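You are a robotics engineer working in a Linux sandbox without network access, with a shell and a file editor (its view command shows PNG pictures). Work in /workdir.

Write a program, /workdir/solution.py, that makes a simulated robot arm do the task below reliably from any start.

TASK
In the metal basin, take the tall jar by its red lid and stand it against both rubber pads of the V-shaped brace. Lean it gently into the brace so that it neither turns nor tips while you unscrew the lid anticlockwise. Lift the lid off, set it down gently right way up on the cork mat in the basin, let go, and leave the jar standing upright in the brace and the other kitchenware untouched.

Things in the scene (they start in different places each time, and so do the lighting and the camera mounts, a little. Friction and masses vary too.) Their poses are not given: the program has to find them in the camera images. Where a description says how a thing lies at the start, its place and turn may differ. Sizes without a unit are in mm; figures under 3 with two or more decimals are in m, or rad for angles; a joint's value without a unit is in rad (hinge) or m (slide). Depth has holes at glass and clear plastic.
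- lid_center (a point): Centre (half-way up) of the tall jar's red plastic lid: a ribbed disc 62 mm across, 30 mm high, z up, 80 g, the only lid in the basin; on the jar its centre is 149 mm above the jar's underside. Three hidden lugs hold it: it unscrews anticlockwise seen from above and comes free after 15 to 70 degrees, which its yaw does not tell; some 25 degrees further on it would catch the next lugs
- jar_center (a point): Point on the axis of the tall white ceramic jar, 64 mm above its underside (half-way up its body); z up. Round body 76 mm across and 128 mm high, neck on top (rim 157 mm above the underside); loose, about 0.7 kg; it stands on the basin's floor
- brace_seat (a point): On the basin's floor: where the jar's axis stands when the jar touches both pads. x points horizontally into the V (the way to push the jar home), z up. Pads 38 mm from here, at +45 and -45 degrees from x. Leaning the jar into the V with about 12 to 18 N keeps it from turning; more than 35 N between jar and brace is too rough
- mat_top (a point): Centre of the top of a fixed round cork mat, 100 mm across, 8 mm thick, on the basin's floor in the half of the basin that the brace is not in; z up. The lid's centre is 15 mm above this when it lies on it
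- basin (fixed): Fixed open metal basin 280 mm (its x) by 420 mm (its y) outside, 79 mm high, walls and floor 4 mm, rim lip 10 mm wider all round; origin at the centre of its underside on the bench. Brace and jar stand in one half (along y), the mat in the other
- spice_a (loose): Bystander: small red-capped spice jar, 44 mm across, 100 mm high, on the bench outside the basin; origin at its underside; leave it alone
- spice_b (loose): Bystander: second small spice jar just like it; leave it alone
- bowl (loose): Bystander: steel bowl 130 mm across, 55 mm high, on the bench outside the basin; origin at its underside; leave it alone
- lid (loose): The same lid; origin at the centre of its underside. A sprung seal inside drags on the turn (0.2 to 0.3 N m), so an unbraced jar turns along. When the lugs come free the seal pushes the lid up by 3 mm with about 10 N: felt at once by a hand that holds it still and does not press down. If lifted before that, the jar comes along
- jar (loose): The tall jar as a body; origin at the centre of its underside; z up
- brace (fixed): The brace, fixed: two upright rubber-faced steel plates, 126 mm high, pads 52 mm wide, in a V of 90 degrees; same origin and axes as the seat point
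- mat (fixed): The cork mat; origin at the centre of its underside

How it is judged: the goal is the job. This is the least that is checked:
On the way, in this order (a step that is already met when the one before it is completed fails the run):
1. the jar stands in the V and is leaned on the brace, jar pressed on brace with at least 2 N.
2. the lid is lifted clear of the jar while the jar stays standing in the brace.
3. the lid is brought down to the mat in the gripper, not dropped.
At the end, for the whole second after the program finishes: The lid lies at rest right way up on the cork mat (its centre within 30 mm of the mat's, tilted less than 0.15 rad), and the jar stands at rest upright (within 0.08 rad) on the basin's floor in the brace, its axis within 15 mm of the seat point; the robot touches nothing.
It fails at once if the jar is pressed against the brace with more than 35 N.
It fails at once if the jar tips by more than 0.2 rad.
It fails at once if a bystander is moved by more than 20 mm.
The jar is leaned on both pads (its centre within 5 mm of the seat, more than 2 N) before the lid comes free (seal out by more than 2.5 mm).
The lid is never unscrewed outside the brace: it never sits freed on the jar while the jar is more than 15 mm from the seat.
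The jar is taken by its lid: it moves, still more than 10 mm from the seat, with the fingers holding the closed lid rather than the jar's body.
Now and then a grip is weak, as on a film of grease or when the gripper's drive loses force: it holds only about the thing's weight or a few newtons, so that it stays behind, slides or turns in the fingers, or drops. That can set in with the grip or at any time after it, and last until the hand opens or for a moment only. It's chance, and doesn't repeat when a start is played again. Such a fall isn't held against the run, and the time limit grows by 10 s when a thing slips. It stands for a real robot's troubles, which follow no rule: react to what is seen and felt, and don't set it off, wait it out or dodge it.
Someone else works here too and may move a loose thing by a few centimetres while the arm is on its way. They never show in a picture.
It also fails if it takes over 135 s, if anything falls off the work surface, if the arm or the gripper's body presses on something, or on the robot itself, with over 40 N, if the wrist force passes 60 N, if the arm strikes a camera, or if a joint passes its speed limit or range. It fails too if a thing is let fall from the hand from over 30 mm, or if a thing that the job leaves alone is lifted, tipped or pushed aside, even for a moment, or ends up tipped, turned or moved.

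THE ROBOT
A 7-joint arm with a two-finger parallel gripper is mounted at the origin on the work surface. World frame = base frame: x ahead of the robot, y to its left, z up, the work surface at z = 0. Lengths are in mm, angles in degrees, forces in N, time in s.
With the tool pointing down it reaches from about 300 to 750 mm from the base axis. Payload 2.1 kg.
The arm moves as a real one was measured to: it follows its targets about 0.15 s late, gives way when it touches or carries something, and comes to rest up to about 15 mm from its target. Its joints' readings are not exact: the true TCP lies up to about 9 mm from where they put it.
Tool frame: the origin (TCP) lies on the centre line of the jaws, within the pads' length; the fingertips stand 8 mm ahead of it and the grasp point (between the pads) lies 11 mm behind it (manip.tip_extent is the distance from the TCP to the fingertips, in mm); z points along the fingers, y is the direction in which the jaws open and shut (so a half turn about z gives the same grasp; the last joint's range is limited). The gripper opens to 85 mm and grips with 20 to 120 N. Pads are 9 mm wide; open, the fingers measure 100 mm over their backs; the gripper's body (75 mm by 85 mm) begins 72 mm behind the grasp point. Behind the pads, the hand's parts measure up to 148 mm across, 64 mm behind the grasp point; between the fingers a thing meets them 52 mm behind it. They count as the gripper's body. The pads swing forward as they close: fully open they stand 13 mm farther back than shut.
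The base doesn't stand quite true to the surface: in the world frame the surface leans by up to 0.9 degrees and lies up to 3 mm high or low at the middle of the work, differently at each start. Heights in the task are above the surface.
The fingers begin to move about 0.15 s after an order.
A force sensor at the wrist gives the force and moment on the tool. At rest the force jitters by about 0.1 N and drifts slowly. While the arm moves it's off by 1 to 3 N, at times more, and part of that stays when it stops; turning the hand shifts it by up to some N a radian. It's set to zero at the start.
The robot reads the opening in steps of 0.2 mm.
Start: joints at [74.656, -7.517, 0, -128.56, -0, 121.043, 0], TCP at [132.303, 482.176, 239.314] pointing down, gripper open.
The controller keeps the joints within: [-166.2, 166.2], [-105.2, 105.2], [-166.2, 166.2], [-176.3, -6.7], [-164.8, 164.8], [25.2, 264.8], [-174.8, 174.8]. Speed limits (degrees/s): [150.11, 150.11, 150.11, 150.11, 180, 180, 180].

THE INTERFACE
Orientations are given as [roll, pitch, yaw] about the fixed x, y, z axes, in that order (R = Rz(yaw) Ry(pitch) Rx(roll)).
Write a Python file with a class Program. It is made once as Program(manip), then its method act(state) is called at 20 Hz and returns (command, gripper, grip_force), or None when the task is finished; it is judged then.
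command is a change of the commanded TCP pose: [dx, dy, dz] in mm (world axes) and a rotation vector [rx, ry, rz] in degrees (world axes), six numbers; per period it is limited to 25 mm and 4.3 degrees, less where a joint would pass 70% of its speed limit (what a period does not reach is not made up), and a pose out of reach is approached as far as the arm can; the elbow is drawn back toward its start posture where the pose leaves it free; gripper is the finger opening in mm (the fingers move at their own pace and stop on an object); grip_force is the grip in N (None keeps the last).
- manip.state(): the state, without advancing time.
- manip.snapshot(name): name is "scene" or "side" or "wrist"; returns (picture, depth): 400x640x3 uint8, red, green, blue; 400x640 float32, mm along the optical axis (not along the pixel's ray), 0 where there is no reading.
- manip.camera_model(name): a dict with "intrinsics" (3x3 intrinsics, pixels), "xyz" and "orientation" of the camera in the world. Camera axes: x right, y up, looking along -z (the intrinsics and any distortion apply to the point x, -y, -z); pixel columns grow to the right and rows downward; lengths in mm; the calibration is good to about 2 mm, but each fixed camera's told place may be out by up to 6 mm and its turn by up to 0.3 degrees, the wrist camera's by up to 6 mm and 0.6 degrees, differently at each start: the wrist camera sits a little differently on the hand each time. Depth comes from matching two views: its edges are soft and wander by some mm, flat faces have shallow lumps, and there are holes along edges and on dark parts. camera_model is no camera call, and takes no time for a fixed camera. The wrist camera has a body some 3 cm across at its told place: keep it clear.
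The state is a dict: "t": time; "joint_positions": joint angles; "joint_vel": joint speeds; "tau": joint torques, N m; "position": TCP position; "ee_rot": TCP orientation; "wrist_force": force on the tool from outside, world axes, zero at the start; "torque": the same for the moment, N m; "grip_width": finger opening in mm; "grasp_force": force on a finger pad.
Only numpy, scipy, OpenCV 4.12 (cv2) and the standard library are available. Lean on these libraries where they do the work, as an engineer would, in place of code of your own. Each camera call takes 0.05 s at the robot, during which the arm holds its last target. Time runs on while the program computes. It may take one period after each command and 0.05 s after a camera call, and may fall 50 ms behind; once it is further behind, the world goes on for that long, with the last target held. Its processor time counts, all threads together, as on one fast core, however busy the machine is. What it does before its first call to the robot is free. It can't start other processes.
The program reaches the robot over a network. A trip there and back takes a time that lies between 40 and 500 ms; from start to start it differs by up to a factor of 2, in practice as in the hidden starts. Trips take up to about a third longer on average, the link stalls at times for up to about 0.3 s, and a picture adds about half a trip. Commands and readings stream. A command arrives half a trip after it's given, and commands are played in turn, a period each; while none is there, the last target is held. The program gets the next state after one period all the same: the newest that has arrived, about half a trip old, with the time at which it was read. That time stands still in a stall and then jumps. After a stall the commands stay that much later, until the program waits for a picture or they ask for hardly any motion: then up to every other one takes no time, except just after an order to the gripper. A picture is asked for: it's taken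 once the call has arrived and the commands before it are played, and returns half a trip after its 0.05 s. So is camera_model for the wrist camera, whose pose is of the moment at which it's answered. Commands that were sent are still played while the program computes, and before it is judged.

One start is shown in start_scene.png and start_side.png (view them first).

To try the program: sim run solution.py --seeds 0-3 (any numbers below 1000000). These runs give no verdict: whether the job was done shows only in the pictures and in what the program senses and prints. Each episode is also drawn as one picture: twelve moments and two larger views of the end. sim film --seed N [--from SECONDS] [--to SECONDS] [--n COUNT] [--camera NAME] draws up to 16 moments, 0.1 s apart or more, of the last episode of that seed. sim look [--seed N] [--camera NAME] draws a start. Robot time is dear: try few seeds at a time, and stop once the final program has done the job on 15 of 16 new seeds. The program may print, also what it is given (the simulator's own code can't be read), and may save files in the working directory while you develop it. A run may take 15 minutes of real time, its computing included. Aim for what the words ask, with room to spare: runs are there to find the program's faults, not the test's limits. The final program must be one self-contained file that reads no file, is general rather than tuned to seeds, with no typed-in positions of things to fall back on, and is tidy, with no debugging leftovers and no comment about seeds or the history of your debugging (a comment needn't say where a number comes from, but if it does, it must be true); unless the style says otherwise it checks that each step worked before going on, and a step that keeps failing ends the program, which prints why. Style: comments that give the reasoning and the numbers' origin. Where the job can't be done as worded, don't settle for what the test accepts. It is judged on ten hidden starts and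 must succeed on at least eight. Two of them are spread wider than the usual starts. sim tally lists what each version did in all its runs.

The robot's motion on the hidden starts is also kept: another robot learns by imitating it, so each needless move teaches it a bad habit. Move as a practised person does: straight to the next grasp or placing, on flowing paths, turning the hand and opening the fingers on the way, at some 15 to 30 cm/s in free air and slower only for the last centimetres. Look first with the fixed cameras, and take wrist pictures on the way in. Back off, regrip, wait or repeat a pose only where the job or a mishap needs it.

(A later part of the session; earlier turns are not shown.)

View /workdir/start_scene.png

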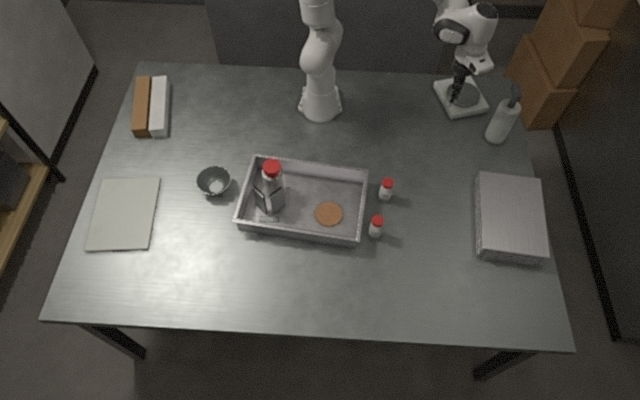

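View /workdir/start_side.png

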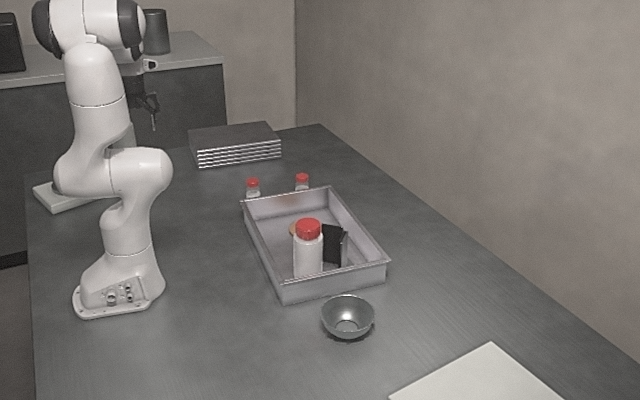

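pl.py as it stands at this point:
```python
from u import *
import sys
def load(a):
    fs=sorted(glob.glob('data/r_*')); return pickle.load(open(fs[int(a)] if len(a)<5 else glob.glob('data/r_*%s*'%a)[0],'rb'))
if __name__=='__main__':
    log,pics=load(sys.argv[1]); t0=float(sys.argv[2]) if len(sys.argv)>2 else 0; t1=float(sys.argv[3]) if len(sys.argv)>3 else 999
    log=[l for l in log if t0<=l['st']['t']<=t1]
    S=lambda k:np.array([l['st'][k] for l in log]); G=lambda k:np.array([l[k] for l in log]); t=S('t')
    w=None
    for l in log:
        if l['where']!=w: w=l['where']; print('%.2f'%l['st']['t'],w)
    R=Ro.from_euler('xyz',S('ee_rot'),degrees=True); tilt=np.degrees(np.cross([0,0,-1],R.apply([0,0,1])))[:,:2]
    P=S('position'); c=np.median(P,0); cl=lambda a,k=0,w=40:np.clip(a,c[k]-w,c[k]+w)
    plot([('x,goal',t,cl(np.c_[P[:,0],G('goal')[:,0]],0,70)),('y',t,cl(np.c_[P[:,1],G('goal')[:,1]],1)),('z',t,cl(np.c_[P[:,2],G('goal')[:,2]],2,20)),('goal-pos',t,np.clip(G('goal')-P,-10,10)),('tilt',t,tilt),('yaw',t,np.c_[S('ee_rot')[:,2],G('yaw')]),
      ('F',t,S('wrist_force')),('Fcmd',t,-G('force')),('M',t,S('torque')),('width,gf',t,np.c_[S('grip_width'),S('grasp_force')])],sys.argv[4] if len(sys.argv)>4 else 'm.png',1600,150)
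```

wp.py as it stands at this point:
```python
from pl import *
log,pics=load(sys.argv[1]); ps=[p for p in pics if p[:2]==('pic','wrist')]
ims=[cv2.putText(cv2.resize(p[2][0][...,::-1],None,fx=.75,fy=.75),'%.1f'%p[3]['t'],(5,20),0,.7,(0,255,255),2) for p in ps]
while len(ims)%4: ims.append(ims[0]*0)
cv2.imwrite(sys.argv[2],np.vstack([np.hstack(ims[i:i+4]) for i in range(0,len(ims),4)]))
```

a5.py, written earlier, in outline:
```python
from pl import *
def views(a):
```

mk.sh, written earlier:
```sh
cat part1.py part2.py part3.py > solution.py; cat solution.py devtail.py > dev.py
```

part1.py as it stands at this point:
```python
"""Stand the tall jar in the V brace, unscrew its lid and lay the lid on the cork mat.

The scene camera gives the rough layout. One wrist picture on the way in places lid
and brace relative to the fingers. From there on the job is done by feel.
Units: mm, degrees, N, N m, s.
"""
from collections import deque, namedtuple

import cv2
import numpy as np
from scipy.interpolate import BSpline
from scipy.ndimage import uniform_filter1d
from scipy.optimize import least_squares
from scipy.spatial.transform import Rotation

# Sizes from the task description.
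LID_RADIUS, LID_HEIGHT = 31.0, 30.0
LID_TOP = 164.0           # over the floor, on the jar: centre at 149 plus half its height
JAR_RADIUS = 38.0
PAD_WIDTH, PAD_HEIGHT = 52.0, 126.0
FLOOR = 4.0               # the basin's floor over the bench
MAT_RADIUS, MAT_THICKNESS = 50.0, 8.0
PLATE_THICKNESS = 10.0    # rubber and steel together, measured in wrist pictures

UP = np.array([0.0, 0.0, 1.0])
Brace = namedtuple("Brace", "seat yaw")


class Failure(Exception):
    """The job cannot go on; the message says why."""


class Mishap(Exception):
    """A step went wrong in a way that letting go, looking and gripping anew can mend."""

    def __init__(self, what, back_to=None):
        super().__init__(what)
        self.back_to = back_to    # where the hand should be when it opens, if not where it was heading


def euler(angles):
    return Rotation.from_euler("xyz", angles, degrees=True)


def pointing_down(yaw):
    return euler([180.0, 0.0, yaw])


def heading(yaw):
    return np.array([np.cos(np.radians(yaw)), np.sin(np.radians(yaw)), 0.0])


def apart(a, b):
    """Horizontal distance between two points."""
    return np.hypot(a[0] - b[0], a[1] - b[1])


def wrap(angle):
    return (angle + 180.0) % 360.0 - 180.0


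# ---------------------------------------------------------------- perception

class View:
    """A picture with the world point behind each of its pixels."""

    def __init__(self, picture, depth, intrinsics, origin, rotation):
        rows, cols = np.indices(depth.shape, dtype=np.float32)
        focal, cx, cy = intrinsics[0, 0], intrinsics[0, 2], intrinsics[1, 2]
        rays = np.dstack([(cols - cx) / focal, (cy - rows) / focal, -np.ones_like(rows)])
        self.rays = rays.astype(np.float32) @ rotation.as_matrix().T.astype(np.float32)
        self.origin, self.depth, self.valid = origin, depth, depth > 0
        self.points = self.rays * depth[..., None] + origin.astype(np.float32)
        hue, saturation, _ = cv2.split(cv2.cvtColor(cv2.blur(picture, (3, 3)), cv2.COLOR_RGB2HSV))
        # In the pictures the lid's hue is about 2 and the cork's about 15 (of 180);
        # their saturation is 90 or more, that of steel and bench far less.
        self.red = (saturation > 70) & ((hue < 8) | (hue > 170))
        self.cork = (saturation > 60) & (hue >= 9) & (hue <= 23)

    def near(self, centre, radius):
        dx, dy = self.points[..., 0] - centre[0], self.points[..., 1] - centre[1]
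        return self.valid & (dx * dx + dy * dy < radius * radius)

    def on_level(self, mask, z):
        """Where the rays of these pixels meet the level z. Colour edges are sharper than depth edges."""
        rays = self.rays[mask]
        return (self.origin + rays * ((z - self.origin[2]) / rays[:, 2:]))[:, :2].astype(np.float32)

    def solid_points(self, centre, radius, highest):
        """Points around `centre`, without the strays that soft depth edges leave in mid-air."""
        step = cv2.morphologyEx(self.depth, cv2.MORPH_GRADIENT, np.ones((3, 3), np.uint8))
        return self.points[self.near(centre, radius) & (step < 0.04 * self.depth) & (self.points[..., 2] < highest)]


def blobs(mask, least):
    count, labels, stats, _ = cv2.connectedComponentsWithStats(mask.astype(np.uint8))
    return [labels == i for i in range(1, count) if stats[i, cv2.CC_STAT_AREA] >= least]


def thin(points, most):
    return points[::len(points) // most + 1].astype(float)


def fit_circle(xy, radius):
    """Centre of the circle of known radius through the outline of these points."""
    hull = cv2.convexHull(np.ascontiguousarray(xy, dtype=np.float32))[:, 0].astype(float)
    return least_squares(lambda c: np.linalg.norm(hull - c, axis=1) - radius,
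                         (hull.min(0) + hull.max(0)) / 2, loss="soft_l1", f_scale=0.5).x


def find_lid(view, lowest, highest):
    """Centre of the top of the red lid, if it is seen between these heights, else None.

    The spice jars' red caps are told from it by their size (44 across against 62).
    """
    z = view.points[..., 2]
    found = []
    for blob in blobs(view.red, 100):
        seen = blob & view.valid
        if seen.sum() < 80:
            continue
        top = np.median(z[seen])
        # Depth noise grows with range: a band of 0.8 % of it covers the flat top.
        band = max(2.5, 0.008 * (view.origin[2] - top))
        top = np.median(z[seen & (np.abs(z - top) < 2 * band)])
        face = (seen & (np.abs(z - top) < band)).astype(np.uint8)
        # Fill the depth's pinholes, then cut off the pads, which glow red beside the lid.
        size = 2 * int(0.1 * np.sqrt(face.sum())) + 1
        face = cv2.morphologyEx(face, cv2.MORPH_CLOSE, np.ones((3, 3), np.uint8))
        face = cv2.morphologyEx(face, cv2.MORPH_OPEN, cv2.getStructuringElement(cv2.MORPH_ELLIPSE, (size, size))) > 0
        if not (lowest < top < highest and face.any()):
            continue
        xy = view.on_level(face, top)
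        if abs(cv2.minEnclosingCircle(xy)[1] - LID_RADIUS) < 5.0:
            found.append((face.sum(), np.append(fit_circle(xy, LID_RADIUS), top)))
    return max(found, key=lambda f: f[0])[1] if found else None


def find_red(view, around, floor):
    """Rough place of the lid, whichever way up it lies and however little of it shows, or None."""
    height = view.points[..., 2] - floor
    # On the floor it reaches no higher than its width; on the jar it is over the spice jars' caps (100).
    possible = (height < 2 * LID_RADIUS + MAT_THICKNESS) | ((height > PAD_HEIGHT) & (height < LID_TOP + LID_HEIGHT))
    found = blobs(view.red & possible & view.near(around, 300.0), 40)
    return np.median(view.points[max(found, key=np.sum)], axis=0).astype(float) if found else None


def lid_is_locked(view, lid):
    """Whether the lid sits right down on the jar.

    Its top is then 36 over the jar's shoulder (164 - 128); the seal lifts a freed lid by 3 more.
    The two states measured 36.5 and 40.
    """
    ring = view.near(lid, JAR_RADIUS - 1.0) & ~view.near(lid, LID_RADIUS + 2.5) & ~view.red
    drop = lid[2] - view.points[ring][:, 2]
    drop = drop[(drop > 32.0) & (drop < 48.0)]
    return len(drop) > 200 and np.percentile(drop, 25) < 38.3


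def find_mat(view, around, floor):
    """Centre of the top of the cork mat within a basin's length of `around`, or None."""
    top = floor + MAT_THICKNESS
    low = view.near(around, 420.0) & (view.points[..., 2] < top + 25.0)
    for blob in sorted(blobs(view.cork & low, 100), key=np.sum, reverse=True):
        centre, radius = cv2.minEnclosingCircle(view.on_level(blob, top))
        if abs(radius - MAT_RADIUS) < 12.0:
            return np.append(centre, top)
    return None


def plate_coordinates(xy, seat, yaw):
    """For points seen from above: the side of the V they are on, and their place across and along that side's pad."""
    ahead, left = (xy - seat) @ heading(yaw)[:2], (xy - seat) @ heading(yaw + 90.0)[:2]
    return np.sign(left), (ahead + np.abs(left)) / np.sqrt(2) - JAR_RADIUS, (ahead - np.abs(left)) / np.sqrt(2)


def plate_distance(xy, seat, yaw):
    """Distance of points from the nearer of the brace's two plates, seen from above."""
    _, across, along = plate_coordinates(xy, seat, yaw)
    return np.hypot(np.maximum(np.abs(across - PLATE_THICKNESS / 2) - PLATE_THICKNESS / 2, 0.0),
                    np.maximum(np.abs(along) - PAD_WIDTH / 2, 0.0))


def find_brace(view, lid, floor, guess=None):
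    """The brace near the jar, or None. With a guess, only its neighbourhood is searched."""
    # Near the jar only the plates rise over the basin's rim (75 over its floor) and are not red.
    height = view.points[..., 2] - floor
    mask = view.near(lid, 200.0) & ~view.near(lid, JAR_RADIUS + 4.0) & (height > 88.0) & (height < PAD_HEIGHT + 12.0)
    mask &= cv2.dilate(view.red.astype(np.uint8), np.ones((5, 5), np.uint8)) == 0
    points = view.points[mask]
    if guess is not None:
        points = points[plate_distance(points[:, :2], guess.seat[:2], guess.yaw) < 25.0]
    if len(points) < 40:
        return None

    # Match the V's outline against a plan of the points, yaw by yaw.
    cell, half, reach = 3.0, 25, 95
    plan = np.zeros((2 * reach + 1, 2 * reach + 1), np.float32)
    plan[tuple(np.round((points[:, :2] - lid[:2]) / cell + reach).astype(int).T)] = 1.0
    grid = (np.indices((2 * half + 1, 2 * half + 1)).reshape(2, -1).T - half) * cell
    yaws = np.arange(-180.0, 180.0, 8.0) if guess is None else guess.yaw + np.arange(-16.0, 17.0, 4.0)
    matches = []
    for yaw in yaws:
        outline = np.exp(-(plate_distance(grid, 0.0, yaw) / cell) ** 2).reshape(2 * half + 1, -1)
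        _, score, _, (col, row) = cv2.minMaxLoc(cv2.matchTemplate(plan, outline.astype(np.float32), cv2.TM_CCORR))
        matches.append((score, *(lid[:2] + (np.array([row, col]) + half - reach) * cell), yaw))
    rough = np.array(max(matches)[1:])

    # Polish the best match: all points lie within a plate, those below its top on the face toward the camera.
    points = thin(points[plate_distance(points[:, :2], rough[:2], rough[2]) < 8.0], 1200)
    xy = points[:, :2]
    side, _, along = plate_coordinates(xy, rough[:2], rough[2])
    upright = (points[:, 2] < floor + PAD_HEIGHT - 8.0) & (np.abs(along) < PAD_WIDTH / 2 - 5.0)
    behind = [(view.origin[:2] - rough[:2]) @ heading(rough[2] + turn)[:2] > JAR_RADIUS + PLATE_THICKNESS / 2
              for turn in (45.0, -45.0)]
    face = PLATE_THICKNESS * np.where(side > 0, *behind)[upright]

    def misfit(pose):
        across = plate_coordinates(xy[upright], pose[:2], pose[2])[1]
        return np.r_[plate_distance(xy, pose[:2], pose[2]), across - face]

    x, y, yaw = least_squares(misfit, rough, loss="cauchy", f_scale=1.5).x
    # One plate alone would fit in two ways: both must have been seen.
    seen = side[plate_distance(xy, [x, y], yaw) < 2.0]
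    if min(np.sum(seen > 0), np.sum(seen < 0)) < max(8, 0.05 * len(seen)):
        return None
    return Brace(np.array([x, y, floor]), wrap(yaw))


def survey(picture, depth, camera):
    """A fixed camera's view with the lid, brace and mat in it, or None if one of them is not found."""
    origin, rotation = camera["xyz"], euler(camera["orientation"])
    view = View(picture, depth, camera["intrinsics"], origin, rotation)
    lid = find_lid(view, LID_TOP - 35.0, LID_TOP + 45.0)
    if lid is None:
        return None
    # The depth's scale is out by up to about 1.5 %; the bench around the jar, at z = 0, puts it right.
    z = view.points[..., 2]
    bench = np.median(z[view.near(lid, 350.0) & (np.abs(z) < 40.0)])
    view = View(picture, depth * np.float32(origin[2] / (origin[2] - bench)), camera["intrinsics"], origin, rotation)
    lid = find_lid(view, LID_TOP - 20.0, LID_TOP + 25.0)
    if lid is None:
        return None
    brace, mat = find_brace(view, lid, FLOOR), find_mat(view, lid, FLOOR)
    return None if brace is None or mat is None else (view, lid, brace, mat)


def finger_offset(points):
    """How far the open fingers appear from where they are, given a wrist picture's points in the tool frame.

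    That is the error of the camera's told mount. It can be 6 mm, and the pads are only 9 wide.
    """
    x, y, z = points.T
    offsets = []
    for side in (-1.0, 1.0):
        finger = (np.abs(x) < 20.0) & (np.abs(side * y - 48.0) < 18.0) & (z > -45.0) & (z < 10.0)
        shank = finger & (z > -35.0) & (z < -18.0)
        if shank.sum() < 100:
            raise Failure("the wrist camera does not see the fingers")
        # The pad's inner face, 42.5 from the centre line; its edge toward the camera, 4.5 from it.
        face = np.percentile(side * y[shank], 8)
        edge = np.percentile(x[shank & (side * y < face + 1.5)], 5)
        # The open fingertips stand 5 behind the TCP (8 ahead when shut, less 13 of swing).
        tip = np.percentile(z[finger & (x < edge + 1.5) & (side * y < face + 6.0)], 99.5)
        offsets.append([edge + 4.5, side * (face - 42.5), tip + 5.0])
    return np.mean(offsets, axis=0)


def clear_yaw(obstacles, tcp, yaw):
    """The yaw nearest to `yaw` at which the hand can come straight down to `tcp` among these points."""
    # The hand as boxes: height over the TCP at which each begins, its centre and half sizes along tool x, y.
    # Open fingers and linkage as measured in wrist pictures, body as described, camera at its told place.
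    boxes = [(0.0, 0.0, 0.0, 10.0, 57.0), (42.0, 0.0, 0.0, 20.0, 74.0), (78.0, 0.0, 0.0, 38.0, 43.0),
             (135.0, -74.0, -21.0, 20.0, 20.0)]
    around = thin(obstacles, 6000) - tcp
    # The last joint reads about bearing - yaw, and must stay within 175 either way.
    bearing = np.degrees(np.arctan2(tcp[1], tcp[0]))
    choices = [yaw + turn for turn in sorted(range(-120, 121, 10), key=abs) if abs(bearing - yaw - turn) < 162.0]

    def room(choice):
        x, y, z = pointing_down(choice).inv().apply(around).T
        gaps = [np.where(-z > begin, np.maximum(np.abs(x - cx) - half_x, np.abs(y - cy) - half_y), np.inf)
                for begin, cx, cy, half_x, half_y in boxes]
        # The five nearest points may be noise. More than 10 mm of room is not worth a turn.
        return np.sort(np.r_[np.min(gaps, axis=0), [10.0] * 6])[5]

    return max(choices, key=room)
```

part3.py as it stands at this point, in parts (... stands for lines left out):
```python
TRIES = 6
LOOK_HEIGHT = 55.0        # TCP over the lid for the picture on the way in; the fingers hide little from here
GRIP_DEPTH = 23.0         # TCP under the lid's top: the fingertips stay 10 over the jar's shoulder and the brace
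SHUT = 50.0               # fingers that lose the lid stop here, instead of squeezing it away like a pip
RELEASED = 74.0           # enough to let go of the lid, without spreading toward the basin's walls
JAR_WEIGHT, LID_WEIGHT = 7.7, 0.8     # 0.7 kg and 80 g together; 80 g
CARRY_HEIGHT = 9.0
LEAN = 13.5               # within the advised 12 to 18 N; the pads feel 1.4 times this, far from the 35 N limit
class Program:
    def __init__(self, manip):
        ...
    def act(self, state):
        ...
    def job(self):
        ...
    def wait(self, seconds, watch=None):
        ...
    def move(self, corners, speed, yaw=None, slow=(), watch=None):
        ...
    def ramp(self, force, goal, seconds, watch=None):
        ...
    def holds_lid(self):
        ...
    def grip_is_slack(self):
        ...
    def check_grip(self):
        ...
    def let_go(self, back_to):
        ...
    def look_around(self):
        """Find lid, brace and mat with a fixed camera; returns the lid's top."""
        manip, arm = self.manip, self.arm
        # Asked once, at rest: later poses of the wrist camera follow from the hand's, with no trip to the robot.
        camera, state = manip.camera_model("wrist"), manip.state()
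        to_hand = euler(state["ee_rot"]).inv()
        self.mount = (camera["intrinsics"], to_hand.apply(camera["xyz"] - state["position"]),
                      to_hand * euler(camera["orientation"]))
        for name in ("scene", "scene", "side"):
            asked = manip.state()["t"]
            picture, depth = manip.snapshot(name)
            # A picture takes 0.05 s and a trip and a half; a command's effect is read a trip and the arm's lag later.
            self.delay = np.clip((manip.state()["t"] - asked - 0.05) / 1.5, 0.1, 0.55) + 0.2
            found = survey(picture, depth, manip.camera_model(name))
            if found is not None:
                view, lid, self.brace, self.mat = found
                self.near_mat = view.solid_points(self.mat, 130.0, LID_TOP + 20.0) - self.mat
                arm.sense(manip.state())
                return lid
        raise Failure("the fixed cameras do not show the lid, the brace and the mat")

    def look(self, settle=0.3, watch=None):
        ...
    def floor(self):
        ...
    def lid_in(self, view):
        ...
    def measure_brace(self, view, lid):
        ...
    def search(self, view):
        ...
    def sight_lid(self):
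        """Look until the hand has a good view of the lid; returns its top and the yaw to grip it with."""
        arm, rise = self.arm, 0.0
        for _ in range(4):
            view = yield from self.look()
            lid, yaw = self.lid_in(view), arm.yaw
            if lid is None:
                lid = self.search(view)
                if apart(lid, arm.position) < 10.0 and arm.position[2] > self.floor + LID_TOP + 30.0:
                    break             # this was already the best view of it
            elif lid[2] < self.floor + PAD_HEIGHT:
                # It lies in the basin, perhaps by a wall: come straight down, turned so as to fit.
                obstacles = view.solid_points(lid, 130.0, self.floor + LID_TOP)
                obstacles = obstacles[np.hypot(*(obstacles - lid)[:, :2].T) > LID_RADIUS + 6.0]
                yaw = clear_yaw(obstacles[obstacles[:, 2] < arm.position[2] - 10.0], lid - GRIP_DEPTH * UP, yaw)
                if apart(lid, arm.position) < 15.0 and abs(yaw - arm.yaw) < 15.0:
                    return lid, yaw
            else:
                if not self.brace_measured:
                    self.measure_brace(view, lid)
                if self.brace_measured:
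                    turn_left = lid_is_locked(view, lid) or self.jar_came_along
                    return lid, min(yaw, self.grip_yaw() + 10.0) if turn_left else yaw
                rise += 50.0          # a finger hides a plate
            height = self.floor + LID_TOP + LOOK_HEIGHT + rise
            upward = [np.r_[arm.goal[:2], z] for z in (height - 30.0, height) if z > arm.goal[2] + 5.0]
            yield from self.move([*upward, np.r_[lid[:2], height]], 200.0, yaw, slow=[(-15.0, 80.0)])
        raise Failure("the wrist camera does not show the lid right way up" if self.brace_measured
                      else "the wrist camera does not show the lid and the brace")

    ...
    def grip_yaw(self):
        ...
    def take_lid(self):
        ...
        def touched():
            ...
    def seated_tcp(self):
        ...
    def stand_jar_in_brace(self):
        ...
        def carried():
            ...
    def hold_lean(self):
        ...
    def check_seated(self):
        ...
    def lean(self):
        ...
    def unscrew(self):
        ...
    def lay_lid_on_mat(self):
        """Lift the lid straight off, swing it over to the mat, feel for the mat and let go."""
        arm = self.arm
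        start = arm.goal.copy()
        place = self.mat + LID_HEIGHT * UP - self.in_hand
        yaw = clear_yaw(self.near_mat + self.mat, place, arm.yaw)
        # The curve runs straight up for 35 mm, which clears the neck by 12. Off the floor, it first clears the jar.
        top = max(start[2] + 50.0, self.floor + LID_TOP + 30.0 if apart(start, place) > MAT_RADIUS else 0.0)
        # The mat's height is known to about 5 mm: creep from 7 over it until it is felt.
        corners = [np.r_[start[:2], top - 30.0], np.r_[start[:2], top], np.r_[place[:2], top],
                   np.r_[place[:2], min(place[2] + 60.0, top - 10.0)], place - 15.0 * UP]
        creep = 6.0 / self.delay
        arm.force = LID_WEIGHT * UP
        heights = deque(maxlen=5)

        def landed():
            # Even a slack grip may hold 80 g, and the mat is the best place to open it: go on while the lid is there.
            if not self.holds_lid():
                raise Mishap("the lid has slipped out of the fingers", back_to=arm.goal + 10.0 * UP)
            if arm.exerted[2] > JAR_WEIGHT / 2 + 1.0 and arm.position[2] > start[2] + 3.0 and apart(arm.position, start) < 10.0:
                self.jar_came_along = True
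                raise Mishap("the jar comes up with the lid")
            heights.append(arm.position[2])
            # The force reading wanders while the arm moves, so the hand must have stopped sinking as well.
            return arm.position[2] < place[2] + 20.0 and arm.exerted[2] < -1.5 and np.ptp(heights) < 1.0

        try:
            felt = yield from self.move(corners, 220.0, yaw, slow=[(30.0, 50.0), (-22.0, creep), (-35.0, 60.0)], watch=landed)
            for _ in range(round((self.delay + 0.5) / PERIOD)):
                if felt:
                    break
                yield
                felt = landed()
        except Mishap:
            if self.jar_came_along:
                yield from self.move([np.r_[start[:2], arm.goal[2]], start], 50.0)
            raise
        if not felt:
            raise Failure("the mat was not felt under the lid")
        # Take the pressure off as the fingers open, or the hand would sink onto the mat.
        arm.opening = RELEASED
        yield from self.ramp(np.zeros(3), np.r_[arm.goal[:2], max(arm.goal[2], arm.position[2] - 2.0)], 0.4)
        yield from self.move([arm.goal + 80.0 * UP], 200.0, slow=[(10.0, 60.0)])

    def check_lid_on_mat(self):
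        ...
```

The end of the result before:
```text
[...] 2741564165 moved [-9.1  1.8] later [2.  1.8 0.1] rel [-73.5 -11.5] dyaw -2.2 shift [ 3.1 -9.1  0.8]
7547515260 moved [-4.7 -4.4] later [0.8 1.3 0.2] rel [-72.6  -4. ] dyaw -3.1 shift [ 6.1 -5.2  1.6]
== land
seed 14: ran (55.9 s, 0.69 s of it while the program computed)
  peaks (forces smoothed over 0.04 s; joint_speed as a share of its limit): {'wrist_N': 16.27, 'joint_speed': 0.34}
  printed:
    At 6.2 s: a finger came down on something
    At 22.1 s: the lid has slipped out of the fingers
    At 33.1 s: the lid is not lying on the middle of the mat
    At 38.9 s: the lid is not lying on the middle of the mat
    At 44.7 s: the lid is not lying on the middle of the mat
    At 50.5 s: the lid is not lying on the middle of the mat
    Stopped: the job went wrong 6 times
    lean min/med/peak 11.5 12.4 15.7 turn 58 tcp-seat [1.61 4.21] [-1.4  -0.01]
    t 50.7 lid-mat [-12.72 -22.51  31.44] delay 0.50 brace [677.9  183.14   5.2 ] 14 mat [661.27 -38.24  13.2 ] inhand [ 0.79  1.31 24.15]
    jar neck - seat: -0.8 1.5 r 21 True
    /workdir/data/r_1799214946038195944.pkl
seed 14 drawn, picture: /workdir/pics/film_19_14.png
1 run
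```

```bash
cd /workdir; python3 pl.py 46038195944 19 40 m.png >/dev/null; python3 wp.py 46038195944 m2.png
```

View /workdir/m.png

View /workdir/m2.png

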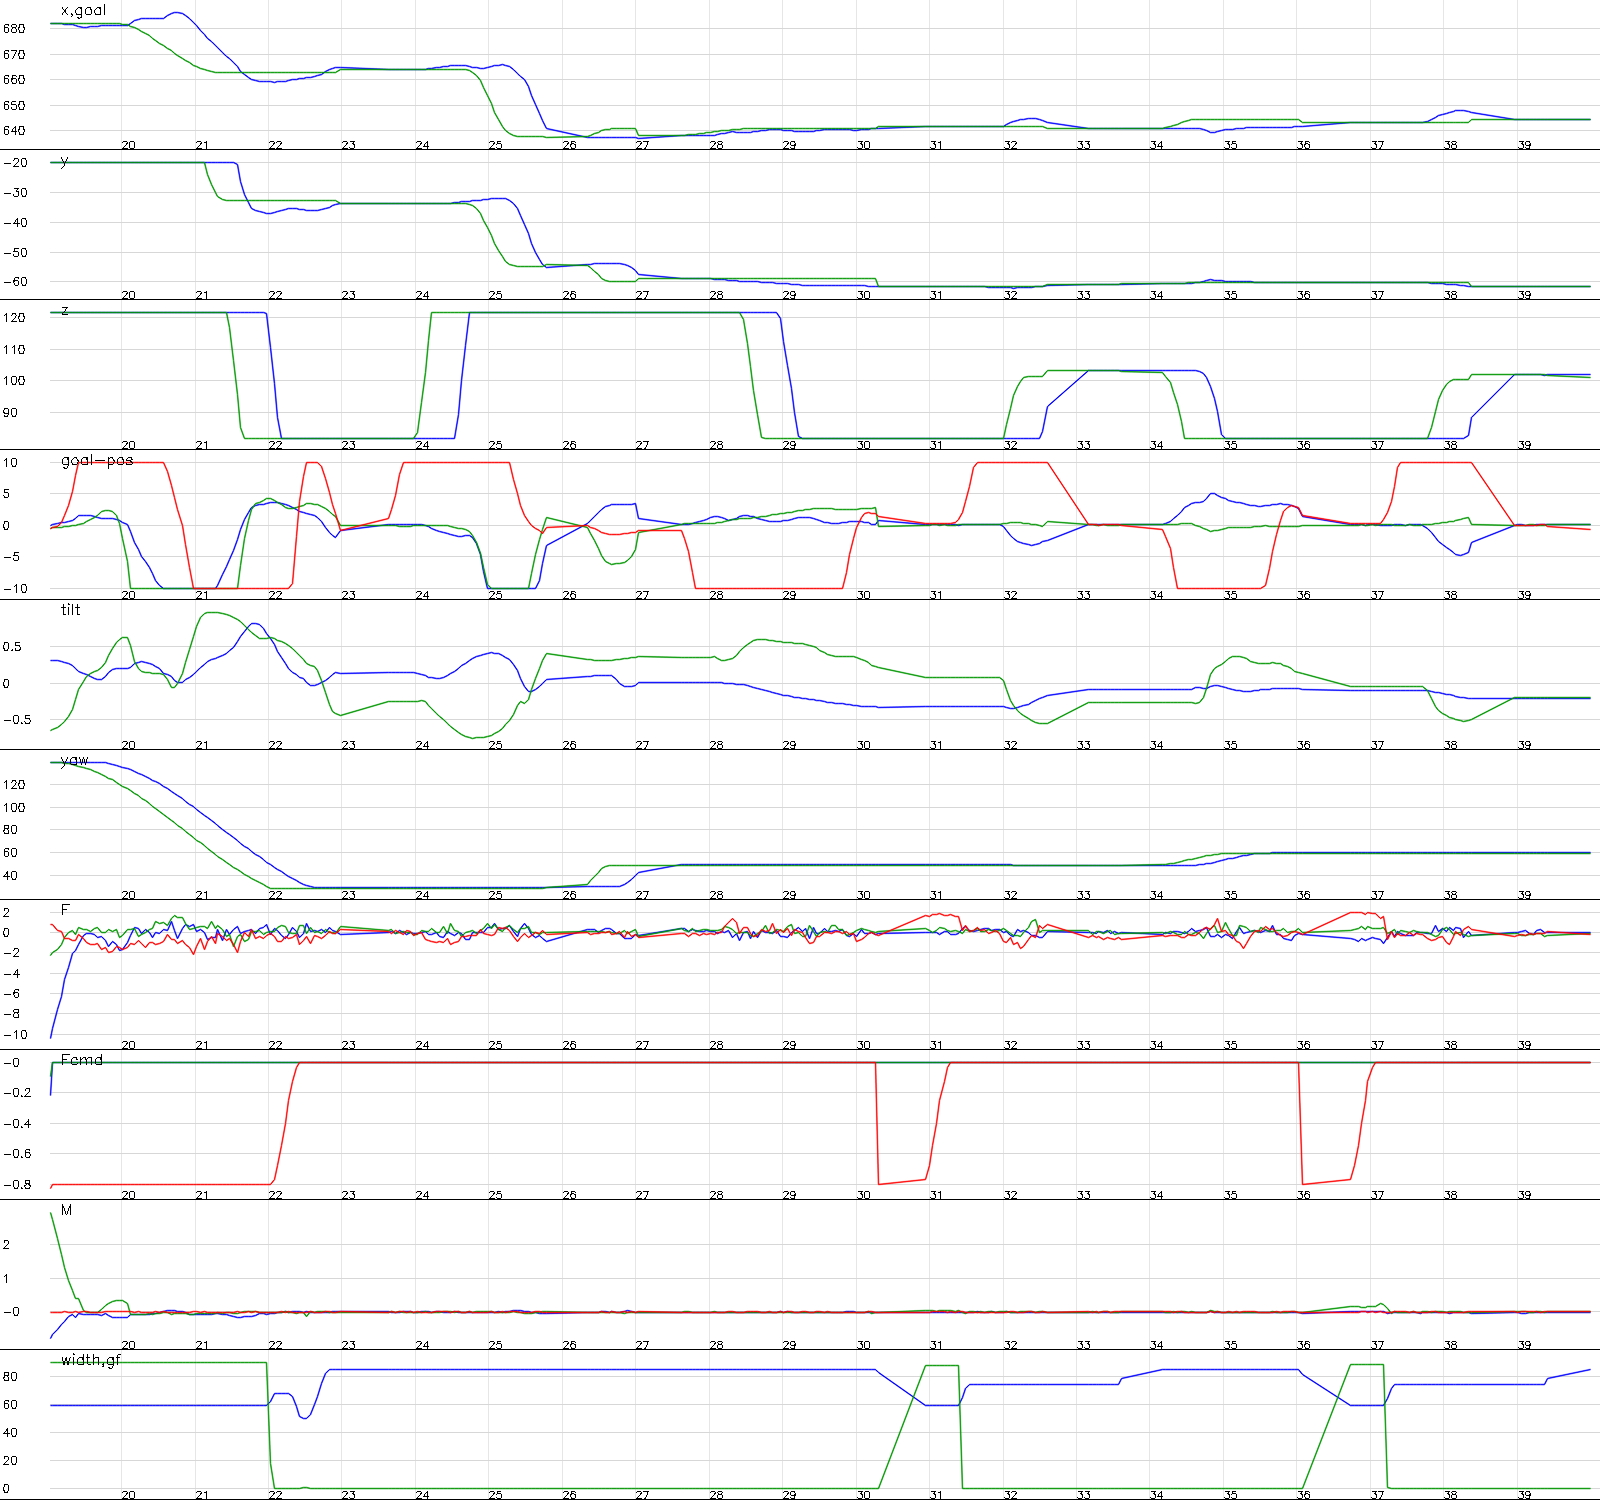

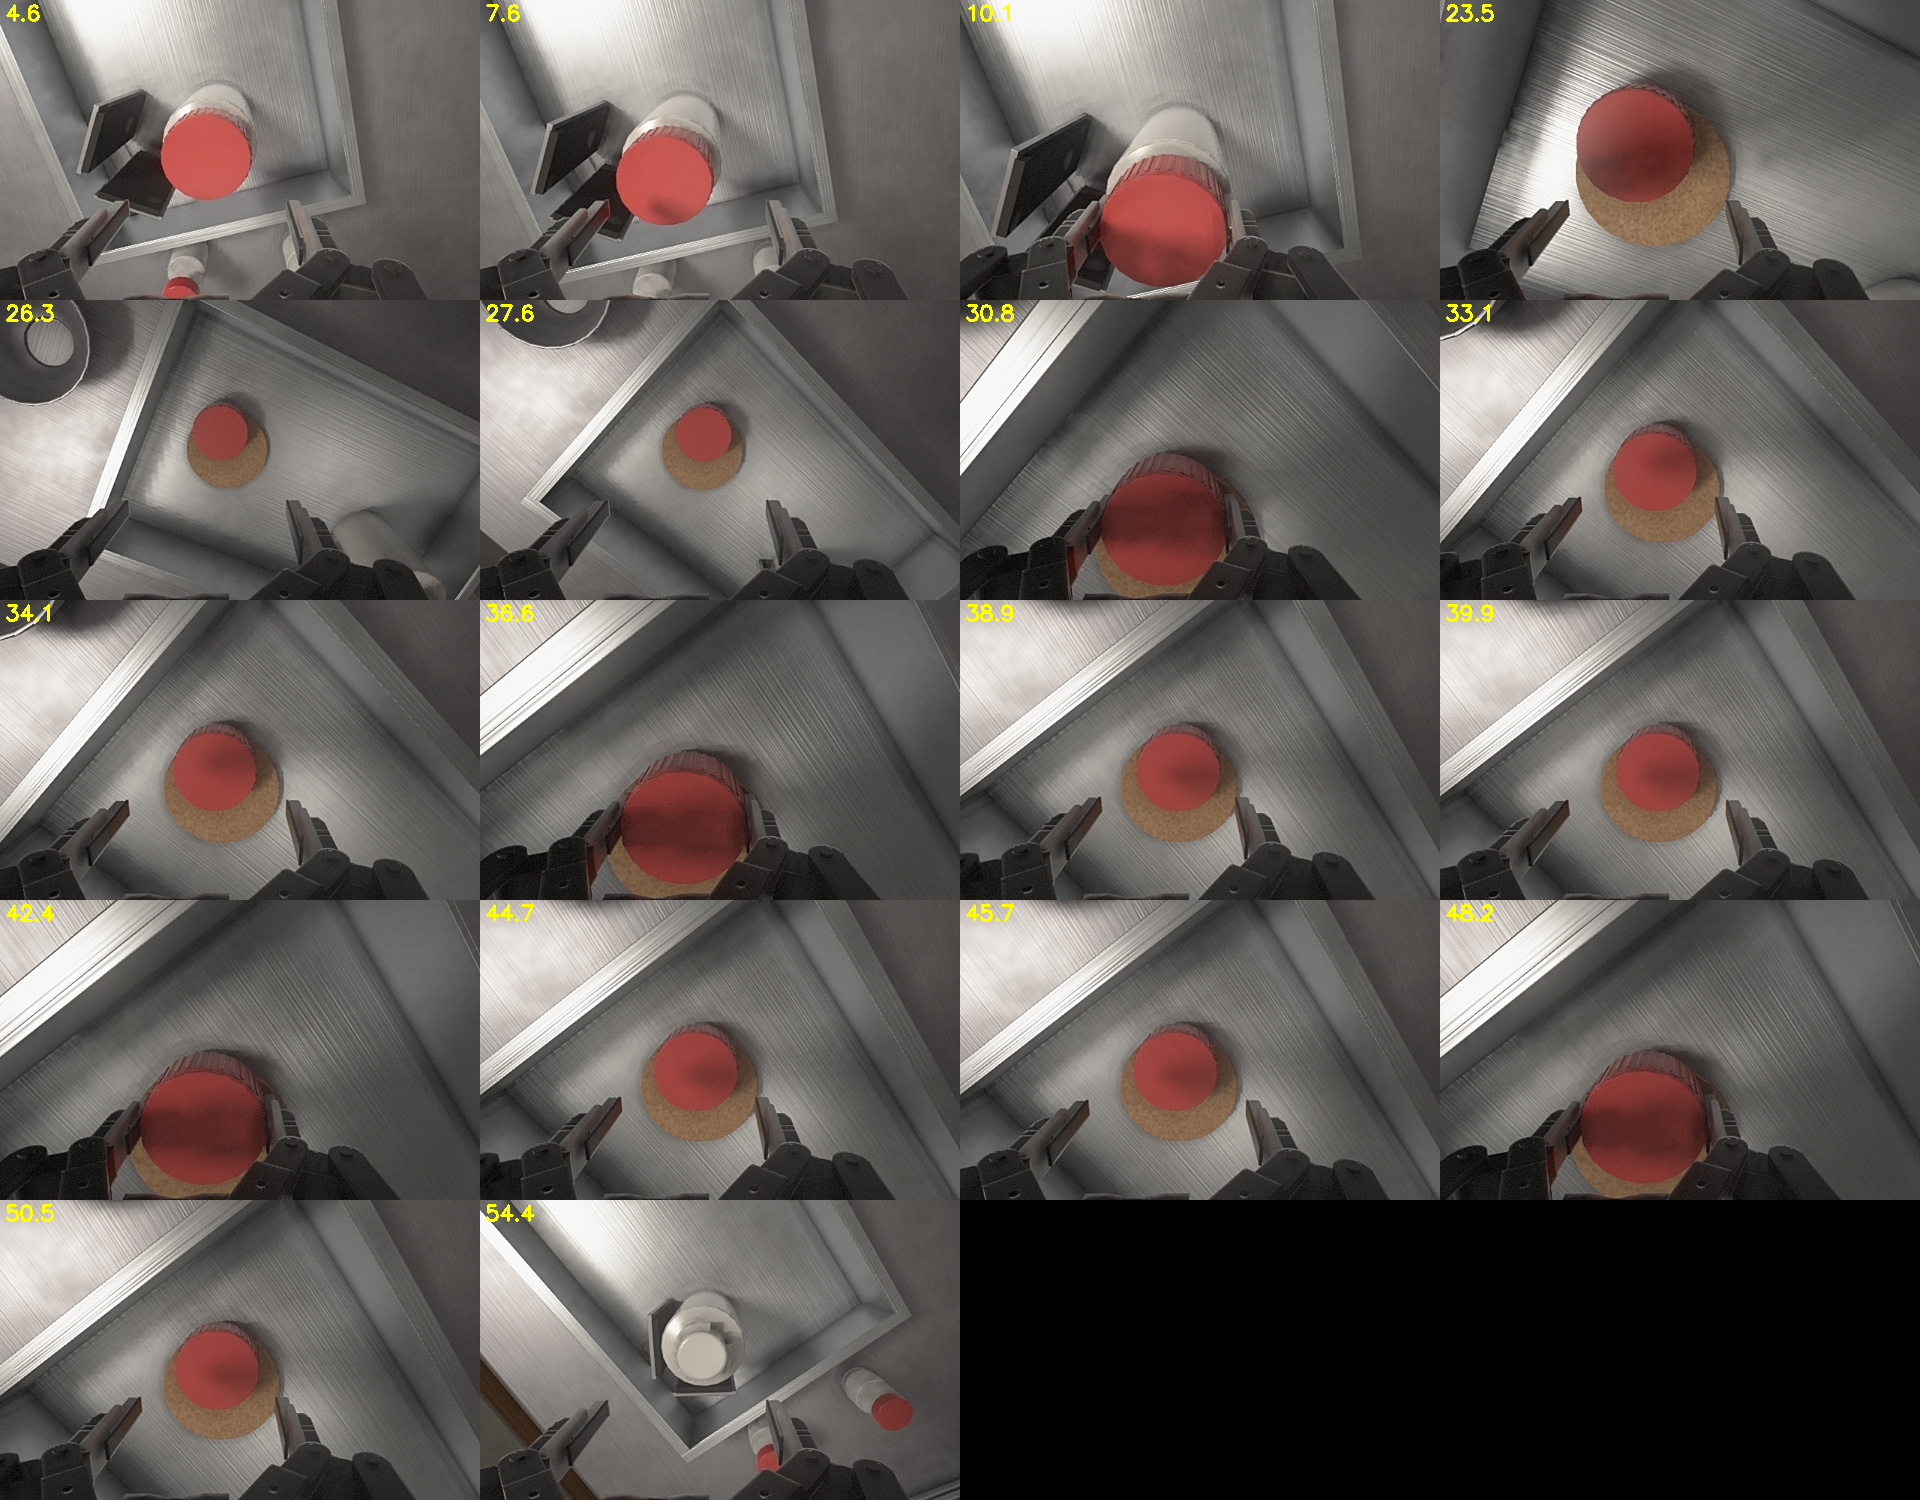

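```bash
cd /workdir; cat > a7.py <<'E'
from a5 import *
rows=[]
for f in sorted(glob.glob('data/r_*')):
    log,S,V=views(f[-14:-4]); view,lid,b,mat=S
    z=view.points[...,2]; m=view.near((b.seat+mat)/2,330)&(z>55)&(z<92)
    m=max(blobs(cv2.morphologyEx(m.astype(np.uint8),cv2.MORPH_CLOSE,np.ones((3,3),np.uint8))>0,100),key=np.sum)&m
    xy=view.on_level(m&(z>68),79); (c,wh,a)=cv2.minAreaRect(xy)
    if wh[0]>wh[1]: wh=wh[::-1]; a+=90
    d=mat[:2]-c; e=np.abs([d@heading(a)[:2],d@heading(a+90)[:2]])
    ys=[l['yaw'] for l in log if 'lay_lid' in l['where']]
    print(f[-14:-4],np.array(wh),'mat to walls',np.array([136,206])-e,'mat-seat %.0f'%apart(mat,b.seat),'turn',ys and round(ys[min(len(ys)-1,85)]-ys[0]))
    P=view.solid_points(mat,130,184)-mat; P=P[P[:,2]>48]
    im=np.full((260,260,3),255,np.uint8); cv2.circle(im,(130,130),77,(0,0,0))
    for p in P: cv2.circle(im,(int(p[1]+130),int(p[0]+130)),1,(0,0,255) if p[2]>58 else (255,0,0),-1)
    rows.append(im)
while len(rows)%5: rows.append(rows[0]*0)
cv2.imwrite('m.png',np.vstack([np.hstack(rows[i:i+5]) for i in range(0,len(rows),5)]))
E
python3 a7.py
```

View /workdir/m.png

```text
6337802006 [297.6 434.6] mat to walls [123.3  90.9] mat-seat 220 turn []
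0845248907 [295.5 435.9] mat to walls [100.1  94. ] mat-seat 223 turn []
4932446816 [302.5 439. ] mat to walls [91.  88.5] mat-seat 226 turn 0
7533652701 [301.7 431.7] mat to walls [106.7 104.5] mat-seat 222 turn 0
5883165157 [303. 438.] mat to walls [123.5  95.3] mat-seat 226 turn 0
7700648298 [305.1 438.6] mat to walls [120.3  96.8] mat-seat 214 turn 0
9556852548 [301.9 440.2] mat to walls [86.7 96.7] mat-seat 229 turn 0
0209102279 [301.9 438.5] mat to walls [118.6 107.1] mat-seat 204 turn 0
9977067545 [301.4 438. ] mat to walls [120.2  97.9] mat-seat 218 turn 0
1012355003 [302.4 435. ] mat to walls [95.1 87.1] mat-seat 240 turn 0
7095867764 [301.8 438.2] mat to walls [101.3 112.4] mat-seat 200 turn 0
5204230548 [300.7 438.5] mat to walls [117.7 101. ] mat-seat 225 turn 40
2741564165 [297.9 438.1] mat to walls [105.4 109.3] mat-seat 200 turn -59
7547515260 [301.4 434. ] mat to walls [120.6 106.8] mat-seat 216 turn 0
6038195944 [298.8 435.7] mat to walls [134.7  99. ] mat-seat 214 turn -90
```

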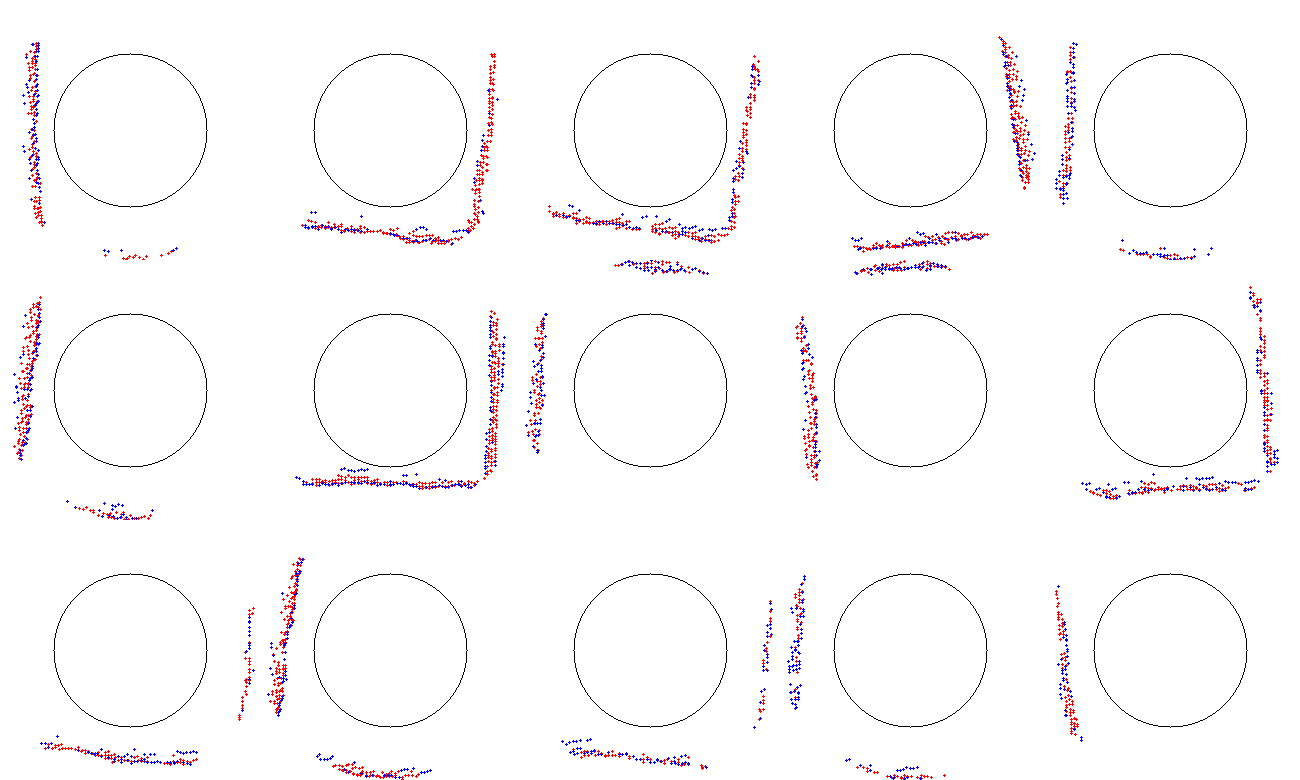

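```bash
cd /workdir; python3 - <<'E'
def sub(s,a,b):
    assert s.count(a)==1,(s.count(a),a); return s.replace(a,b)
s=open('part1.py').read()
a=s.index("    def solid_points"); b=s.index("def blobs")
s=s[:a]+'''    def obstacles(self, centre, floor):
        """Points of walls, brace and jar within the hand's span of `centre`."""
        # Soft depth edges leave stray points in mid-air, and the floor's lumps reach up to some 20 mm.
        step = cv2.morphologyEx(self.depth, cv2.MORPH_GRADIENT, np.ones((3, 3), np.uint8))
        height = self.points[..., 2] - floor
        return self.points[self.near(centre, 130.0) & ~self.near(centre, LID_RADIUS + 6.0)
                           & (step < 0.04 * self.depth) & (height > 35.0) & (height < LID_TOP)]


'''+s[b:]
s=sub(s,'''        # The five nearest points may be noise. More than 10 mm of room is not worth a turn.
        return np.sort(np.r_[np.min(gaps, axis=0), [10.0] * 6])[5]

    return max(choices, key=room)''','''        # The five nearest points may be noise. More than 6 mm of room is not worth a turn.
        return np.sort(np.r_[np.min(gaps, axis=0), [6.0] * 6])[5]

    # Nor is less than a millimetre gained for every ten degrees.
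    return max(choices, key=lambda choice: room(choice) - 0.1 * abs(choice - yaw))''')
s=sub(s,"sorted(range(-120, 121, 10), key=abs)","range(-120, 121, 10)")
s=sub(s,'"""The yaw nearest to `yaw` at','"""A yaw near `yaw` at')
s=sub(s,"around = thin(obstacles, 6000) - tcp","around = thin(obstacles, 3000) - tcp")
s=sub(s,"x, y, z = pointing_down(choice).inv().apply(around).T","x, y, z = (around @ pointing_down(choice).as_matrix()).T")
open('part1.py','w').write(s)
s=open('part3.py').read()
s=sub(s,"view.solid_points(self.mat, 130.0, LID_TOP + 20.0) - self.mat","view.obstacles(self.mat, FLOOR) - self.mat")
s=sub(s,'''                obstacles = view.solid_points(lid, 130.0, self.floor + LID_TOP)
                obstacles = obstacles[np.hypot(*(obstacles - lid)[:, :2].T) > LID_RADIUS + 6.0]
                yaw = clear_yaw(obstacles[obstacles[:, 2] < arm.position[2] - 10.0], lid - GRIP_DEPTH * UP, yaw)
                if apart(lid, arm.position) < 15.0 and abs(yaw - arm.yaw) < 15.0:
''','''                obstacles = view.obstacles(lid, self.floor)
                below_fingers = obstacles[:, 2] < arm.position[2] - 20.0
                yaw = clear_yaw(obstacles[below_fingers], lid - GRIP_DEPTH * UP, yaw)
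                if apart(lid, self.mat) < LID_RADIUS or (apart(lid, arm.position) < 15.0 and abs(yaw - arm.yaw) < 15.0):
''').replace("if apart(lid, self.mat) < LID_RADIUS or (apart(lid, arm.position) < 15.0 and abs(yaw - arm.yaw) < 15.0):","if apart(lid, arm.position) < 30.0 and abs(yaw - arm.yaw) < 25.0:")
s=sub(s,'''            heights.append(arm.position[2])
            # The force reading wanders while the arm moves, so the hand must have stopped sinking as well.
            return arm.position[2] < place[2] + 20.0 and arm.exerted[2] < -1.5 and np.ptp(heights) < 1.0
''','''            heights.append(arm.position[2])
            coming_down = max(heights) > start[2] + 20.0 and arm.position[2] < place[2] + 20.0
            # The force reading wanders while the arm moves, so the hand must have stopped sinking as well.
            return coming_down and arm.exerted[2] < -1.5 and np.ptp(heights[-5:]) < 1.0
''')
s=sub(s,"heights = deque(maxlen=5)","heights = []")
open('part3.py','w').write(s)
E
sh mk.sh; rm pics/look_*; for s in $(seq 100 147); do sim look --seed $s --camera scene >/dev/null; done; ls pics | grep -c look
python3 - <<'E'
import cv2,glob,numpy as np
exec(open('/workdir/part1.py').read())
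out=[]
for f in sorted(glob.glob('/workdir/pics/look_*')):
    rgb=cv2.imread(f)[...,::-1].copy(); v=View(rgb,np.ones((400,640),np.float32),np.eye(3),np.zeros(3),euler([0,0,0]))
    hsv=cv2.cvtColor(cv2.blur(rgb,(3,3)),cv2.COLOR_RGB2HSV); roi=np.zeros((400,640),bool); roi[130:300,180:440]=1
    r=max(blobs(v.red&roi,20),key=np.sum); c=max(blobs(v.cork&roi,20),key=np.sum)
    er=lambda m:cv2.erode(m.astype(np.uint8),np.ones((3,3)))>0
    h=(hsv[er(r)][:,0].astype(int)+90)%180-90
    out.append([r.sum(),np.percentile(hsv[er(r)][:,1],10),h.min(),h.max(),c.sum(),np.percentile(hsv[er(c)][:,1],10),*np.percentile(hsv[er(c)][:,0],[2,98])])
out=np.array(out); np.set_printoptions(suppress=True,precision=0); print(out.min(0)); print(np.median(out,0)); print(out.max(0))
E
```

```text
48
[238.  87.  -1.   2. 420.  86.  13.  14.]
[316. 121.   1.   3. 529.  94.  14.  16.]
[374. 133.   2.   5. 660. 109.  16.  18.]
```

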